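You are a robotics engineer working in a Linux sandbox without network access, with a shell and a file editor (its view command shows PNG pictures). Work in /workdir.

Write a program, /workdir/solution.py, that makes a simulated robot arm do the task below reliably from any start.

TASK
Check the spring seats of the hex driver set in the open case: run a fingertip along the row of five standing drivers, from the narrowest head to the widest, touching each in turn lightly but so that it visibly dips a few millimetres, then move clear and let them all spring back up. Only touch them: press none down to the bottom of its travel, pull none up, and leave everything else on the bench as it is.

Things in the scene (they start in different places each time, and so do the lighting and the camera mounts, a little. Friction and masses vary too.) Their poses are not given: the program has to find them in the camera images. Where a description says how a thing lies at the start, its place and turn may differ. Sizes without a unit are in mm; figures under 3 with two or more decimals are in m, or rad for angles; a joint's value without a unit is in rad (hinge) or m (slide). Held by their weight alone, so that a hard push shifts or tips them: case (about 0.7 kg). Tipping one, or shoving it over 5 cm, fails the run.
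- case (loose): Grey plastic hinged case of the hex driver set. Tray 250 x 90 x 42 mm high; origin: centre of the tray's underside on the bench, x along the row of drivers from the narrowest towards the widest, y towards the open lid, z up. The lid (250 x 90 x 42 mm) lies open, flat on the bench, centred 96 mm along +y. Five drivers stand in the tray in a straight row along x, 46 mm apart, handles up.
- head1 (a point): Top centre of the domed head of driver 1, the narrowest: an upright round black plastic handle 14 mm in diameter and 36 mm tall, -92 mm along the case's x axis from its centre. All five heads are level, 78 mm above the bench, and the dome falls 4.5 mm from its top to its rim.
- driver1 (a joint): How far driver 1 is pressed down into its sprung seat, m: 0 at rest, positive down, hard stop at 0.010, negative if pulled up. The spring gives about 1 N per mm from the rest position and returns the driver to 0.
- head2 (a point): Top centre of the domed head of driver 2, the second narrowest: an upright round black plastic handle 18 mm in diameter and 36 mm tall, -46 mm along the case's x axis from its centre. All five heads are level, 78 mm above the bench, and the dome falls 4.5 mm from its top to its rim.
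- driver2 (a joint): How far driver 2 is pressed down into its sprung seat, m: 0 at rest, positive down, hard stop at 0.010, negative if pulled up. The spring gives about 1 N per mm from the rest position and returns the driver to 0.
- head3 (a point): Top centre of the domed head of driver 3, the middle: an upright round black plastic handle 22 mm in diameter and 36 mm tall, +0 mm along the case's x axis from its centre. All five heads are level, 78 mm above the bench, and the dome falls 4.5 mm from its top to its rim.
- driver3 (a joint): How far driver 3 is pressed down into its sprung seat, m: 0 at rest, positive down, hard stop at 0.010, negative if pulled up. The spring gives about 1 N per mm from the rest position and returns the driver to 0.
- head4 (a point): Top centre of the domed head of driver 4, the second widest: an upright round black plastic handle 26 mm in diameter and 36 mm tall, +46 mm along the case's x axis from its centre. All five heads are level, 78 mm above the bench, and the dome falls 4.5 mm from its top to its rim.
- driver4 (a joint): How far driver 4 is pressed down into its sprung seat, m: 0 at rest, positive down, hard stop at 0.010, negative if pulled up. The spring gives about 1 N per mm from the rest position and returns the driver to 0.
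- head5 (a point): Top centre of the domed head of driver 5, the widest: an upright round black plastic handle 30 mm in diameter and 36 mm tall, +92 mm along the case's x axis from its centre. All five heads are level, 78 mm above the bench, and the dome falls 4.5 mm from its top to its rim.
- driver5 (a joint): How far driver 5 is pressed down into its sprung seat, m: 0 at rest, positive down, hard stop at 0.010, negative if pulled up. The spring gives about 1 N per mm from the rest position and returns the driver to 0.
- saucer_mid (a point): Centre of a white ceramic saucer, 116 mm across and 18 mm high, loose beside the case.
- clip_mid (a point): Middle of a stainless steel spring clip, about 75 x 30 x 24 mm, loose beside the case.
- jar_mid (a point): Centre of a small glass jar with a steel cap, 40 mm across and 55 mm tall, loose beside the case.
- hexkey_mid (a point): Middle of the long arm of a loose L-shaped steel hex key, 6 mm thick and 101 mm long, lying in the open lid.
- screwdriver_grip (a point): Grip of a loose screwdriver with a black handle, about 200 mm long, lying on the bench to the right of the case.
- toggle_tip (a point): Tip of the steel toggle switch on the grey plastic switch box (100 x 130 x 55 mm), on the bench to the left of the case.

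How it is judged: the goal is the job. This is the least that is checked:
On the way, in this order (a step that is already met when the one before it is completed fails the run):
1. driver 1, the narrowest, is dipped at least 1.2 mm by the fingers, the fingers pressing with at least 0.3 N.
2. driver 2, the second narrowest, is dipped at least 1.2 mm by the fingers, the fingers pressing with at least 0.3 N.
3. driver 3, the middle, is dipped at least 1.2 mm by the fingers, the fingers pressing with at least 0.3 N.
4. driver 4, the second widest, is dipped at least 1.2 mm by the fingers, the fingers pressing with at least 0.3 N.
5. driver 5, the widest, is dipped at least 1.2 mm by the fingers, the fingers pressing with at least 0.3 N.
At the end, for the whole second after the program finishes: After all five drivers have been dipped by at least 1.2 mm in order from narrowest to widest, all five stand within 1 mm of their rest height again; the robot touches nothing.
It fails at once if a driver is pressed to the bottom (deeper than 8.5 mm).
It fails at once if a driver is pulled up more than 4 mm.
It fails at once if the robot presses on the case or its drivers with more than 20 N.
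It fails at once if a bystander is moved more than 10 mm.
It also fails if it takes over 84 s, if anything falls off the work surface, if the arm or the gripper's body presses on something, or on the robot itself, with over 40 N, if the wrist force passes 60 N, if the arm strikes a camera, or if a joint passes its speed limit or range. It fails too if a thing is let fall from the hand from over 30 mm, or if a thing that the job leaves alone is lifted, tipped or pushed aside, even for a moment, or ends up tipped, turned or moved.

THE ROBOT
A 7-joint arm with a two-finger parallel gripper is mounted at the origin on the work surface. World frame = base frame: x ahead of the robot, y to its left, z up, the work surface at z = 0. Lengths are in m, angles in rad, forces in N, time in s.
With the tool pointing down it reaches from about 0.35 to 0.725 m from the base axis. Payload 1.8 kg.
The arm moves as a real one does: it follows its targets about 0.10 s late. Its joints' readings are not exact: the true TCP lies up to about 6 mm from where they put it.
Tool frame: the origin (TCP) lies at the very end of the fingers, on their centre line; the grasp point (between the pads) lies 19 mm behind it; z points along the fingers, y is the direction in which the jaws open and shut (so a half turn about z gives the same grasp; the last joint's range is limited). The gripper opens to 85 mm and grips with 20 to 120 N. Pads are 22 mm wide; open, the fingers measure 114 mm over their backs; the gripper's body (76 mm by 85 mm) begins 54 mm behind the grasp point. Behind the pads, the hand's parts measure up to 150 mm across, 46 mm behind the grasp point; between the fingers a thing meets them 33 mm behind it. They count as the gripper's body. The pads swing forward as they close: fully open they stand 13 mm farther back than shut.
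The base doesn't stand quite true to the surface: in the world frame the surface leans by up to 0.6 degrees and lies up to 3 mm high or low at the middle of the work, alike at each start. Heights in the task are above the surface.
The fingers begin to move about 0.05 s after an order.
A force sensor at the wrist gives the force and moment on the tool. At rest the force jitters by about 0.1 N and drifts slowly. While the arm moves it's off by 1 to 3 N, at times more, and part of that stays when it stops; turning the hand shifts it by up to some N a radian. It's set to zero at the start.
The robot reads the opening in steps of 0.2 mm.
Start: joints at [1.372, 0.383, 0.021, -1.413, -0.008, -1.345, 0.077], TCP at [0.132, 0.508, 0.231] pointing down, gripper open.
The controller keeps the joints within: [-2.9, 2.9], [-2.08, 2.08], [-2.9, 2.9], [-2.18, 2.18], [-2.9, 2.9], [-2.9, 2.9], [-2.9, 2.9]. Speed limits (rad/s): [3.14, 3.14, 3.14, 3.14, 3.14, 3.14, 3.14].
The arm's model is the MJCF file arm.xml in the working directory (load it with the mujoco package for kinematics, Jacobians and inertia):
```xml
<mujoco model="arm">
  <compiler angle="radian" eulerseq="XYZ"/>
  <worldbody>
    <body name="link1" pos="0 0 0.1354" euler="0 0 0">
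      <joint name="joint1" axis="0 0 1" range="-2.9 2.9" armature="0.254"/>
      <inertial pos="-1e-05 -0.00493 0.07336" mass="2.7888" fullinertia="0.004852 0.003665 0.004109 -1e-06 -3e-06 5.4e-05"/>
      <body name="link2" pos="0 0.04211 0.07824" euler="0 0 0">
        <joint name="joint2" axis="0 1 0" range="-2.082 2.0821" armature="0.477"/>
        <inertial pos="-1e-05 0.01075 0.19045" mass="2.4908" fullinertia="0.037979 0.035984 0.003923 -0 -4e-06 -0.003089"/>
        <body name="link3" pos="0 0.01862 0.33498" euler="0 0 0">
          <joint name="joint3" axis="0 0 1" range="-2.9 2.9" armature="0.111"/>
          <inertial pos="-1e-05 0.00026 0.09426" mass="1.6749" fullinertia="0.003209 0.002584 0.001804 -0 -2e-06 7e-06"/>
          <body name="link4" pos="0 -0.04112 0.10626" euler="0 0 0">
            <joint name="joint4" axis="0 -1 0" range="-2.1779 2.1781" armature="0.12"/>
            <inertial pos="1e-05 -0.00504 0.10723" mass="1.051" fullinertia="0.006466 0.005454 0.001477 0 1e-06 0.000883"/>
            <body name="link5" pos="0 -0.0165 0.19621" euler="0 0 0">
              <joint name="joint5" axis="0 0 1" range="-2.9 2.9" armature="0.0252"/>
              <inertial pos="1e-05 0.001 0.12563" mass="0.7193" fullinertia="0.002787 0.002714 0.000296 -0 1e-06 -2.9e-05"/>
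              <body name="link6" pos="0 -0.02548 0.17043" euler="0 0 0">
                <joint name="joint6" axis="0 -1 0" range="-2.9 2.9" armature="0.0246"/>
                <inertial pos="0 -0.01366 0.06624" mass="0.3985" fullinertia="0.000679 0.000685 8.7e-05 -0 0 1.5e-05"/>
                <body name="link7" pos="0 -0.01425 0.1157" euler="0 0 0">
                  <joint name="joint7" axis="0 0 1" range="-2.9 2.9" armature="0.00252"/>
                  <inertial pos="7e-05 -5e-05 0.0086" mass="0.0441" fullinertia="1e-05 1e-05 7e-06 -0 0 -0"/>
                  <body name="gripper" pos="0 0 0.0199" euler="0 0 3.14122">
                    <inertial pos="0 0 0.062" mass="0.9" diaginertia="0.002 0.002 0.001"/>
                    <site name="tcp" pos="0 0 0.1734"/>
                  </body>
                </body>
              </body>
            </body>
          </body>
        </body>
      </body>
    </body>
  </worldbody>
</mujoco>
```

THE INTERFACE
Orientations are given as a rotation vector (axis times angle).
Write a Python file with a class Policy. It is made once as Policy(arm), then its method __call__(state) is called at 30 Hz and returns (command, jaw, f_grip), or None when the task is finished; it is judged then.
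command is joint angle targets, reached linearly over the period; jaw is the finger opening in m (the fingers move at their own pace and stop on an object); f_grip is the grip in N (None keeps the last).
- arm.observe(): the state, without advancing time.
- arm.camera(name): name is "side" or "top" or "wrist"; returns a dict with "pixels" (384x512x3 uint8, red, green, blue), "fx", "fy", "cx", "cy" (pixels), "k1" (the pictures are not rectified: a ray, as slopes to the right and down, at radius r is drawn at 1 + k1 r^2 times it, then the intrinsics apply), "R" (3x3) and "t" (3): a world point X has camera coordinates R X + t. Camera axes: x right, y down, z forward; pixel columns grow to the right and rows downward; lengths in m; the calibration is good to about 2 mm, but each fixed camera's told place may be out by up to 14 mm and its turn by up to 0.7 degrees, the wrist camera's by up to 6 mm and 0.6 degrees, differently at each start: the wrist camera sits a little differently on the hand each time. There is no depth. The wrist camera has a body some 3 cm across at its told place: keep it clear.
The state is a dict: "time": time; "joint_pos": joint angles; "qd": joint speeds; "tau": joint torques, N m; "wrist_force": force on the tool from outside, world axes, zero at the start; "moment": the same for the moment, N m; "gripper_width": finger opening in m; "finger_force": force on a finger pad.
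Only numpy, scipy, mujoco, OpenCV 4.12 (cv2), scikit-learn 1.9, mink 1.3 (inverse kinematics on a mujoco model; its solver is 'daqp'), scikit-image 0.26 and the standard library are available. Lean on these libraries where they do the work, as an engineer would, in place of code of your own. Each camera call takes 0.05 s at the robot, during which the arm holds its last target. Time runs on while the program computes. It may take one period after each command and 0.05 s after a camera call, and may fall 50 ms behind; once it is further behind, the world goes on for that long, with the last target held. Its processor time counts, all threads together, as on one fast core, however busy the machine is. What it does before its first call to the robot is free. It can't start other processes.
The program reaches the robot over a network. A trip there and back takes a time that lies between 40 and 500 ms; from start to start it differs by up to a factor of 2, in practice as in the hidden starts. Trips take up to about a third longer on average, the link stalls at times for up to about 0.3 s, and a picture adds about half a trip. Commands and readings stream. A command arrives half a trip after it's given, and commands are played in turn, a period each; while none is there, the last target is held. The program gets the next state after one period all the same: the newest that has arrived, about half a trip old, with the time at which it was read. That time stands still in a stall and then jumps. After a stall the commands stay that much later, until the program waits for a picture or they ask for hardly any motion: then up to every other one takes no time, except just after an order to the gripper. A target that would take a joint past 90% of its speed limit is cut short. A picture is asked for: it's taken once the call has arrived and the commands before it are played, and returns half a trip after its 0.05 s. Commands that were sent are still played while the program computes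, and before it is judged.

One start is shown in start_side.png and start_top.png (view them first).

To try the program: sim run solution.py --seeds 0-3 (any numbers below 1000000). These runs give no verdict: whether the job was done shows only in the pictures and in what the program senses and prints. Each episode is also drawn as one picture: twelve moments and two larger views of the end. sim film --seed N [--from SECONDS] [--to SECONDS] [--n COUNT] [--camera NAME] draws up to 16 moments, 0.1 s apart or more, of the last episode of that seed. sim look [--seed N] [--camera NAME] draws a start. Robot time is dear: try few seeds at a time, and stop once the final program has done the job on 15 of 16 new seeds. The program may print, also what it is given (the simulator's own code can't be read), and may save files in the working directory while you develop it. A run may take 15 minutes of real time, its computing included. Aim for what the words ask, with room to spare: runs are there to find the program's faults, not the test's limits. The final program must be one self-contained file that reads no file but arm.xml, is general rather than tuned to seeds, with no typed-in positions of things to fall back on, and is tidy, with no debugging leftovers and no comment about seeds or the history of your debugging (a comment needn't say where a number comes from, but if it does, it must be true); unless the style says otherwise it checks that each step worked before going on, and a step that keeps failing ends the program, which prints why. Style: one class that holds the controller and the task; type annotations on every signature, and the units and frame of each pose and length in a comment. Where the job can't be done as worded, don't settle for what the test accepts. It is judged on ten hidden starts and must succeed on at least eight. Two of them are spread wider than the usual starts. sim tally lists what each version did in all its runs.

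View /workdir/start_side.png

View /workdir/start_top.png

```bash
cd /workdir; ls -la; sim --help; nproc; python -c "import mink, cv2; print(cv2.__version__)"
```

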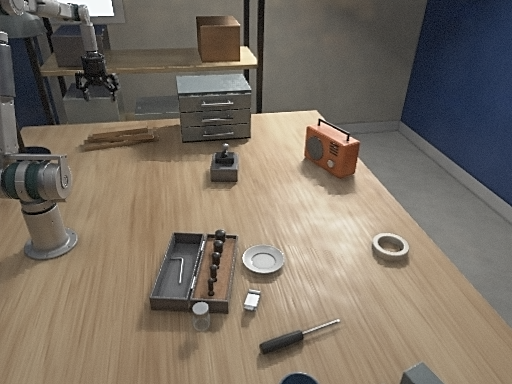

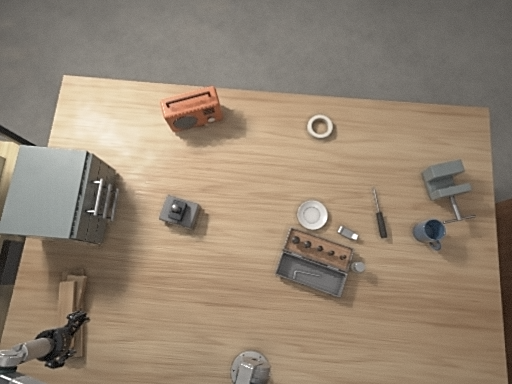

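```text
total 576
drwxr-xr-x  3 agent agent   4096 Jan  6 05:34 .
drwxr-xr-x 23 root  root    4096 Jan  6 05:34 ..
-rw-r--r--  1 agent agent   2390 Jan  1  1970 arm.xml
drwxr-xr-x  2 agent agent   4096 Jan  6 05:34 pics
-rw-r--r--  1 agent agent 300531 Jan  1  1970 start_side.png
-rw-r--r--  1 agent agent 268959 Jan  1  1970 start_top.png
usage: sim [-h] {run,look,film,tally} ...

positional arguments:
  {run,look,film,tally}

options:
  -h, --help            show this help message and exit
4
4.12.0
```

```bash
cd /workdir; sim run --help; sim look --help; sim film --help; for s in 1 2 3 4 5 6; do sim look --seed $s --camera top; done; sim look --seed 1 --camera wrist; ls pics
```

```text
usage: sim run [-h] [--seeds SEEDS] [--film] program

positional arguments:
  program

options:
  -h, --help     show this help message and exit
  --seeds SEEDS
  --film
usage: sim look [-h] [--seed SEED] [--camera CAMERA]

options:
  -h, --help       show this help message and exit
  --seed SEED
  --camera CAMERA
usage: sim film [-h] [--seed SEED] [--from START] [--to STOP] [--n N]
                [--camera CAMERA]

options:
  -h, --help       show this help message and exit
  --seed SEED
  --from START
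  --to STOP
  --n N
  --camera CAMERA
picture: /workdir/pics/look_1.png
picture: /workdir/pics/look_2.png
picture: /workdir/pics/look_3.png
picture: /workdir/pics/look_4.png
picture: /workdir/pics/look_5.png
picture: /workdir/pics/look_6.png
picture: /workdir/pics/look_7.png
look_1.png
look_2.png
look_3.png
look_4.png
look_5.png
look_6.png
look_7.png
```

```bash
cd /workdir; python -c "
import cv2,numpy as np
im=[cv2.imread(f'pics/look_{i}.png') for i in range(1,8)]
print([i.shape for i in im])
cv2.imwrite('m.png',np.vstack([np.hstack(im[:3]),np.hstack(im[3:6])]))"
```

View /workdir/m.png

View /workdir/pics/look_7.png

```text
[(384, 512, 3), (384, 512, 3), (384, 512, 3), (384, 512, 3), (384, 512, 3), (384, 512, 3), (384, 512, 3)]
```

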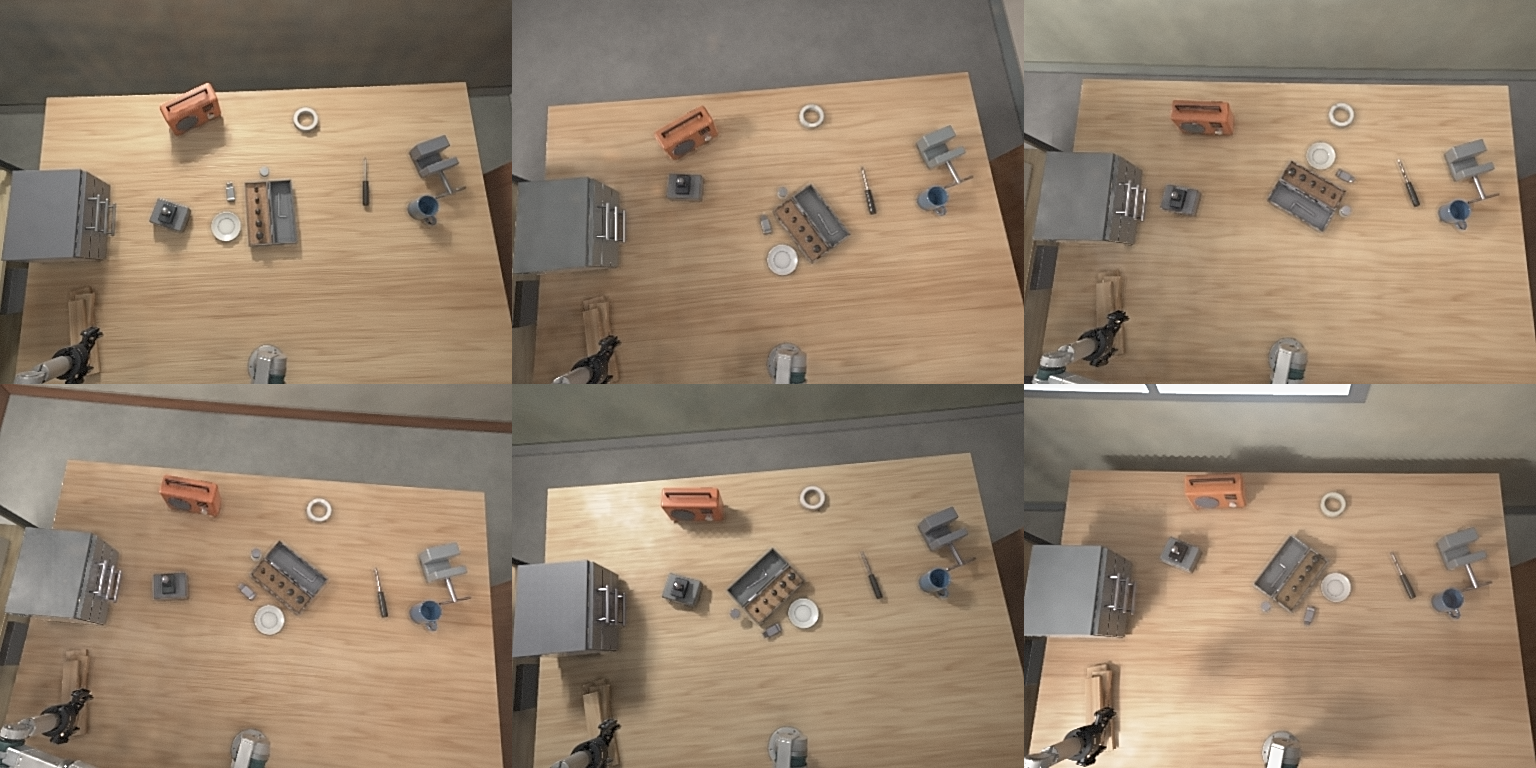

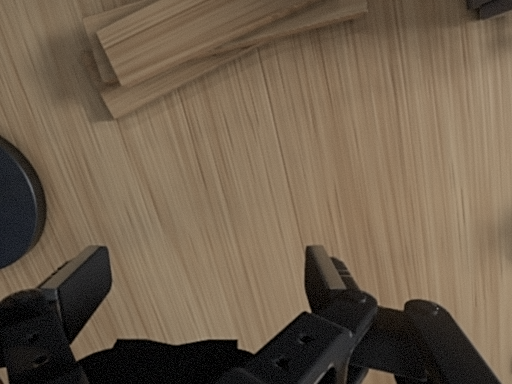

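```bash
cd /workdir; mkdir -p data; cat > probe.py <<'E'
import numpy as np, mujoco, pickle, time, os
from scipy.spatial.transform import Rotation as Ro
class Policy:
    def __init__(s,arm):
        s.arm=arm; s.m=mujoco.MjModel.from_xml_path('arm.xml'); s.d=mujoco.MjData(s.m); s.g=None; s.log=[]; s.pics=[]
    def fk(s,q):
        s.d.qpos[:]=q; mujoco.mj_kinematics(s.m,s.d); mujoco.mj_comPos(s.m,s.d)
        return s.d.site_xpos[0].copy(), s.d.site_xmat[0].reshape(3,3).copy()
    def ik(s,q,p,R):
        q=q.copy()
        for i in range(4):
            a,B=s.fk(q); e=np.r_[p-a,Ro.from_matrix(R@B.T).as_rotvec()]
            J=np.zeros((6,7)); mujoco.mj_jacSite(s.m,s.d,J[:3],J[3:],0)
            q+=J.T@np.linalg.solve(J@J.T+1e-5*np.eye(6),e)
        return q
    def snap(s,n):
        c=s.arm.camera(n); c=dict(c); c['name']=n; c['state']=s.arm.observe(); s.pics.append(c)
    def mv(s,q1,T):
        q0=s.q.copy(); n=int(T*30)
        for i in range(1,n+1):
            u=i/n; s.q=q0+(q1-q0)*(10*u**3-15*u**4+6*u**5); yield
        for i in range(25): yield
    def run(s):
        s.q=np.array(s.st['joint_pos']); s.jaw=0.0
        for n in ['top','side','wrist']: s.snap(n)
        p,R=s.fk(s.q); print(p,R)
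        q=s.q.copy(); q[0]=0
        yield from s.mv(q,2.5)
        s.snap('wrist'); s.snap('top')
        p,R=s.fk(s.q)
        for dp,dz in [([0,0,.08],0),([0,0,-.06],0),([0,0,0],1.5)]:
            q=s.ik(s.q,p+dp,R); q[6]+=dz
            yield from s.mv(q,1.5); s.snap('wrist')
        k=len(os.listdir('data'))
        pickle.dump((s.pics,s.log),open(f'data/p{time.time_ns()}.pkl','wb'))
    def __call__(s,st):
        s.st=st
        if s.g is None: s.g=s.run()
        try: next(s.g)
        except StopIteration: return None
        s.log.append((st,s.q.copy()))
        return s.q,s.jaw,20
E
sim run probe.py --seeds 1-2; ls data
```

```text
seed 1: ran (14.17 s)
  peaks (forces smoothed over 0.04 s; joint_speed as a share of its limit): {'wrist_N': 1.36, 'joint_speed': 0.61}
  printed:
    [0.12477325 0.51056254 0.23061462] [[ 0.24112292  0.97040916 -0.01287648]
     [ 0.97049382 -0.24108486  0.00445357]
     [ 0.00121746 -0.0135704  -0.99990718]]
seed 2: ran (13.97 s)
  peaks (forces smoothed over 0.04 s; joint_speed as a share of its limit): {'wrist_N': 1.58, 'joint_speed': 0.6}
  printed:
    [0.12477032 0.51056692 0.23061634] [[ 0.24111516  0.97041116 -0.0128707 ]
     [ 0.97049574 -0.241077    0.00446147]
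     [ 0.00122663 -0.01356669 -0.99990722]]
seed 1 drawn, picture: /workdir/pics/film_2_1.png
seed 2 drawn, picture: /workdir/pics/film_2_2.png
2 run
p1799213741995794752.pkl
p1799213742081969917.pkl
```

```bash
cd /workdir; cat > an.py <<'E'
import pickle,glob,numpy as np,cv2
from probe import Policy
np.set_printoptions(precision=4,suppress=True,linewidth=160)
P=Policy(None); rows=[]
for f in sorted(glob.glob('data/p*')):
    pics,log=pickle.load(open(f,'rb'))
    for c in pics:
        R=np.array(c['R']);t=np.array(c['t']);p,B=P.fk(c['state']['joint_pos'])
        print(c['name'],[k for k in c],[round(c[k],3) for k in 'fx fy cx cy k1'.split()],-R.T@t,c['state']['time'],c['state']['gripper_width']) if c['name']!='wrist' else print('w',[round(c[k],3) for k in 'fx fy cx cy k1'.split()],p,B.T@(-R.T@t-p),(R@B).ravel(),c['state']['time'])
    w=[c['pixels'][...,::-1] for c in pics if c['name']=='wrist'][1:]
    rows.append(np.vstack([np.hstack(w[:2]),np.hstack(w[2:])]))
    for st,q in log[::15]: print(round(st['time'],2),np.array(st['wrist_force']),np.array(st['moment']),(P.fk(st['joint_pos'])[0]-P.fk(q)[0])*1000,st['gripper_width'],st['finger_force'])
cv2.imwrite('m.png',np.hstack(rows))
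E
python an.py
```

View /workdir/m.png

```text
top ['pixels', 'fx', 'fy', 'cx', 'cy', 'k1', 'R', 't', 'name', 'state'] [342.834, 342.834, 261.844, 199.221, 0.03] [0.3334 0.0183 1.3591] 0.2583 0.08541
side ['pixels', 'fx', 'fy', 'cx', 'cy', 'k1', 'R', 't', 'name', 'state'] [407.817, 407.817, 254.759, 193.559, 0.027] [ 0.3917 -1.0014  0.782 ] 0.5333 0.08541
w [323.172, 323.172, 248.941, 191.174, -0.045] [0.1247 0.5106 0.2307] [ 0.0649  0.0155 -0.1426] [-0.0003  1.      0.0003 -0.9661 -0.0002 -0.258  -0.258  -0.0004  0.9661] 0.825
w [323.172, 323.172, 248.941, 191.174, -0.045] [ 0.5252 -0.0231  0.2308] [ 0.0649  0.0154 -0.1425] [-0.0004  1.      0.0008 -0.9661 -0.0002 -0.2581 -0.2581 -0.0009  0.9661] 4.425
top ['pixels', 'fx', 'fy', 'cx', 'cy', 'k1', 'R', 't', 'name', 'state'] [342.834, 342.834, 261.844, 199.221, 0.03] [0.3334 0.0183 1.3591] 4.6917 0.0
w [323.172, 323.172, 248.941, 191.174, -0.045] [ 0.5251 -0.0231  0.3106] [ 0.0649  0.0154 -0.1426] [-0.0004  1.      0.0006 -0.9661 -0.0002 -0.258  -0.258  -0.0006  0.9661] 7.3
w [323.172, 323.172, 248.941, 191.174, -0.045] [ 0.5251 -0.0231  0.1706] [ 0.0649  0.0154 -0.1426] [-0.0003  1.      0.0006 -0.9661 -0.0002 -0.258  -0.258  -0.0006  0.9661] 9.975
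w [323.172, 323.172, 248.941, 191.174, -0.045] [ 0.5251 -0.0232  0.2306] [ 0.0649  0.0154 -0.1425] [-0.0005  1.      0.0005 -0.9661 -0.0004 -0.2581 -0.2581 -0.0007  0.9661] 12.6
0.0 [0. 0. 0.] [ 0.0007  0.0036 -0.002 ] [-0.0163  0.004   0.    ] 0.08541 0.0
1.32 [-0.8986 -1.6399 -0.5661] [-0.0012  0.0138 -0.0093] [-44.0519  13.3163  -0.0715] 0.04524 0.0
1.8 [-0.7386  0.3704 -0.7297] [-0.0037  0.0135 -0.0043] [-115.6947   75.4881    0.0397] 0.0 0.0
2.32 [ 1.5596  0.8963 -1.3181] [ 0.0121 -0.0337 -0.004 ] [-74.7785 134.9312   0.047 ] 0.0 0.0
2.82 [-2.7707 -1.0171 -2.5274] [-0.0024 -0.0069 -0.0079] [-8.3847 84.7415  0.1792] 0.0 0.0
3.32 [ 0.4482 -1.3997  0.0335] [-0.0344  0.0182 -0.0005] [0.5402 4.7848 0.2055] 0.0 0.0
3.81 [-0.2286  0.0328  0.29  ] [-0.0168  0.0123 -0.0021] [0.2483 0.1953 0.1376] 0.0 0.0
4.73 [0.2963 0.0099 0.5002] [-0.016   0.0148  0.0041] [-0.0391 -0.0218 -1.362 ] 0.0 0.0
5.36 [-0.2918  0.2755 -0.6743] [-0.0112  0.0031 -0.0069] [ -2.2975  -0.4231 -29.4285] 0.0 0.0
5.86 [-0.6338 -1.7694  0.0158] [0.0046 0.0022 0.0002] [  1.4657   0.1122 -27.3031] 0.0 0.0
6.35 [-0.1363  0.5409 -0.043 ] [ 0.001   0.0095 -0.0058] [ 0.1336 -0.0242 -1.2323] 0.0 0.0
6.85 [-0.1984 -0.2817 -0.1558] [-0.002   0.0063  0.0076] [-0.0277 -0.0006 -0.0617] 0.0 0.0
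7.63 [-0.3642 -0.1585 -0.2404] [-0.0086  0.0008 -0.0086] [-2.1251 -0.1458 13.8795] 0.0 0.0
8.14 [-0.1875 -0.3359  1.2209] [-0.0023  0.0145  0.0007] [-0.1883 -0.0243 50.6338] 0.0 0.0
8.61 [ 0.2327 -0.4345 -1.7421] [-0.0102  0.0099 -0.0005] [ 3.4503  0.4062 23.5079] 0.0 0.0
9.12 [-0.0963 -0.0927  0.2304] [-0.0139  0.0138 -0.0013] [ 0.1505 -0.0543  0.3135] 0.0 0.0
9.62 [-0.2285 -0.271   0.0485] [-0.0159  0.0108 -0.0045] [0.0157 0.0172 0.0111] 0.0 0.0
10.47 [-0.5814  0.003  -0.1149] [-0.0007 -0.0028  0.002 ] [ -2.0487  -0.0591 -14.4464] 0.0 0.0
10.96 [ 0.1289 -0.4132  1.4276] [-0.0024  0.0039 -0.0023] [ -2.226    0.4089 -25.652 ] 0.0 0.0
11.46 [0.0766 0.234  0.3588] [-0.0096 -0.0045  0.0083] [-2.0094  0.6459 -8.3763] 0.0 0.0
11.95 [-0.0884 -0.0753  0.5943] [ 0.0023  0.0113 -0.0005] [-0.4327  0.1776 -1.0532] 0.0 0.0
top ['pixels', 'fx', 'fy', 'cx', 'cy', 'k1', 'R', 't', 'name', 'state'] [342.834, 342.834, 261.844, 199.221, 0.03] [0.3148 0.0052 1.345 ] 0.225 0.08541
side ['pixels', 'fx', 'fy', 'cx', 'cy', 'k1', 'R', 't', 'name', 'state'] [407.817, 407.817, 254.759, 193.559, 0.027] [ 0.3931 -1.0103  0.7588] 0.5333 0.08541
w [323.172, 323.172, 248.941, 191.174, -0.045] [0.1248 0.5106 0.2307] [ 0.0649  0.0154 -0.1426] [-0.0003  1.      0.0006 -0.9661 -0.0002 -0.2581 -0.2581 -0.0007  0.9661] 0.85
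w [323.172, 323.172, 248.941, 191.174, -0.045] [ 0.5252 -0.0229  0.2307] [ 0.0649  0.0154 -0.1426] [-0.0004  1.      0.0007 -0.9661 -0.0002 -0.258  -0.258  -0.0008  0.9661] 4.5083
top ['pixels', 'fx', 'fy', 'cx', 'cy', 'k1', 'R', 't', 'name', 'state'] [342.834, 342.834, 261.844, 199.221, 0.03] [0.3148 0.0052 1.345 ] 4.8167 0.0
w [323.172, 323.172, 248.941, 191.174, -0.045] [ 0.5251 -0.0231  0.3106] [ 0.0649  0.0154 -0.1426] [-0.0004  1.      0.0006 -0.9661 -0.0002 -0.258  -0.258  -0.0006  0.9661] 7.4583
w [323.172, 323.172, 248.941, 191.174, -0.045] [ 0.5251 -0.0231  0.1706] [ 0.0649  0.0154 -0.1426] [-0.0003  1.      0.0006 -0.9661 -0.0002 -0.258  -0.258  -0.0006  0.9661] 10.0833
w [323.172, 323.172, 248.941, 191.174, -0.045] [ 0.5251 -0.0232  0.2306] [ 0.0649  0.0154 -0.1425] [-0.0005  1.      0.0005 -0.9661 -0.0004 -0.2581 -0.2581 -0.0007  0.9661] 12.7833
0.0 [0. 0. 0.] [ 0.0027 -0.0063  0.0019] [-0.0163  0.004  -0.    ] 0.08541 0.0
1.33 [0.0736 0.3729 0.6762] [ 0.0183  0.0489 -0.0019] [-47.9809  14.234   -0.1778] 0.051675 0.0
1.85 [0.626  1.5527 4.2664] [0.0378 0.0262 0.0035] [-116.8936   76.0473   -0.0586] 0.0 0.0
2.35 [-0.1619  1.8776  1.7357] [ 0.0368 -0.0058 -0.0002] [-83.5096 145.8749  -0.0093] 0.0 0.0
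2.85 [ 0.8044 -0.5421  0.3809] [-0.0462 -0.0086 -0.0038] [-10.6987  96.4389   0.2278] 0.0 0.0
3.35 [-1.4958 -1.2544 -0.7011] [-0.0505  0.0132 -0.0011] [0.3737 6.812  0.2021] 0.0 0.0
3.85 [-0.2222  0.6117 -0.5149] [-0.0064  0.0146  0.0028] [0.1361 0.6627 0.0926] 0.0 0.0
4.96 [-0.592   0.1305 -0.0845] [-0.0134  0.014  -0.001 ] [ 0.0043  0.1055 -1.3773] 0.0 0.0
5.47 [-0.3049  0.0417 -0.0829] [-0.0066  0.0063 -0.0088] [ -1.3881  -0.8362 -26.6293] 0.0 0.0
5.98 [-2.0496 -0.8267 -0.517 ] [-0.0131  0.0148 -0.0083] [  1.4505  -0.03   -24.0667] 0.0 0.0
6.48 [-0.1754  0.042  -0.4213] [-0.0091  0.0104  0.0066] [ 0.0711 -0.0013 -0.6518] 0.0 0.0
6.98 [-0.0676  0.255  -0.2194] [-0.0022  0.0087  0.0049] [-0.0249  0.003  -0.0592] 0.0 0.0
7.77 [-0.1     0.2098 -0.0308] [-0.0066  0.0134 -0.0006] [-2.1261 -0.1318 13.8762] 0.0 0.0
8.29 [-1.7526  0.8361  1.5718] [-0.0146  0.0114 -0.0048] [-0.7365 -0.0202 56.605 ] 0.0 0.0
8.78 [ 0.5018 -0.0358 -0.7269] [-0.0115  0.0095  0.0032] [ 3.5203  0.4188 25.1369] 0.0 0.0
9.25 [-0.1289  0.2297  0.3013] [-0.0092  0.0125  0.0051] [ 0.1309 -0.0557  0.3525] 0.0 0.0
9.8 [-0.4111  0.1757  0.4024] [0.0015 0.0079 0.0026] [0.0172 0.0159 0.0133] 0.0 0.0
10.59 [ 0.4772  0.1608 -0.1165] [-0.0126  0.0055  0.0073] [ -0.8602  -0.0402 -14.4439] 0.0 0.0
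11.07 [-2.7851  0.5323  2.2463] [-0.0044  0.0041 -0.0061] [ -2.4008  -0.0031 -31.7732] 0.0 0.0
11.62 [-1.8001  0.104  -0.2866] [ 0.002   0.0151 -0.0089] [-2.0205  0.6524 -9.1192] 0.0 0.0
12.12 [-0.2306  0.7309 -0.3055] [0.0022 0.0147 0.0035] [-0.4823  0.2035 -1.1645] 0.0 0.0
```

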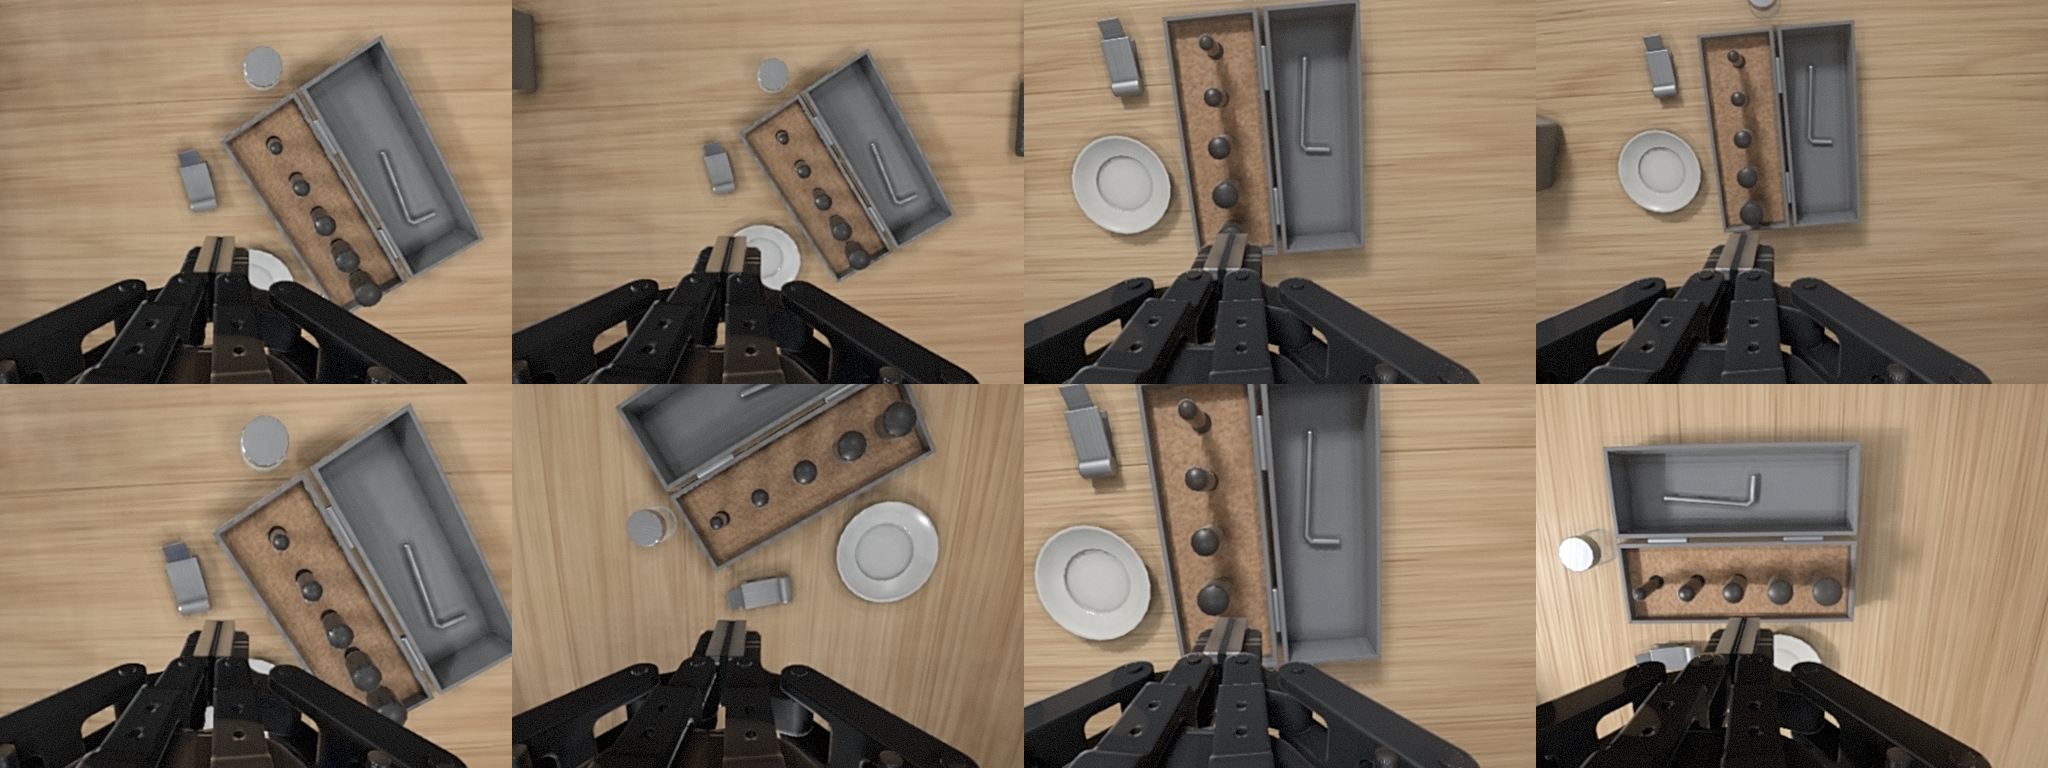

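```bash
cd /workdir; cat > an2.py <<'E'
import pickle,glob,numpy as np,cv2
rows=[]
for f,box in zip(sorted(glob.glob('data/p*')),[(140,0,440,190),(50,100,350,290)]):
    pics,log=pickle.load(open(f,'rb'))
    im=pics[-1]['pixels'][box[1]:box[3],box[0]:box[2]].astype(np.float32)
    ch=(im[...,0]-im[...,2])/(im.sum(2)+10)
    o=[im[...,::-1]*1.4,np.dstack([ch*800]*3)]
    rows.append(cv2.resize(np.clip(np.hstack(o),0,255).astype(np.uint8),None,fx=3,fy=3,interpolation=cv2.INTER_CUBIC))
cv2.imwrite('m.png',np.vstack(rows))
E
python an2.py; for s in $(seq 10 39); do sim look --seed $s --camera top >/dev/null; done; ls pics | wc -l; sim tally
```

View /workdir/m.png

```text
39
version 1, probe.py: 2 runs, on seeds 1-2; peak wrist force 2 N, highest fall 0 mm, largest shift of a thing to be left alone 0 mm
The program as it stands hasn't run.
```

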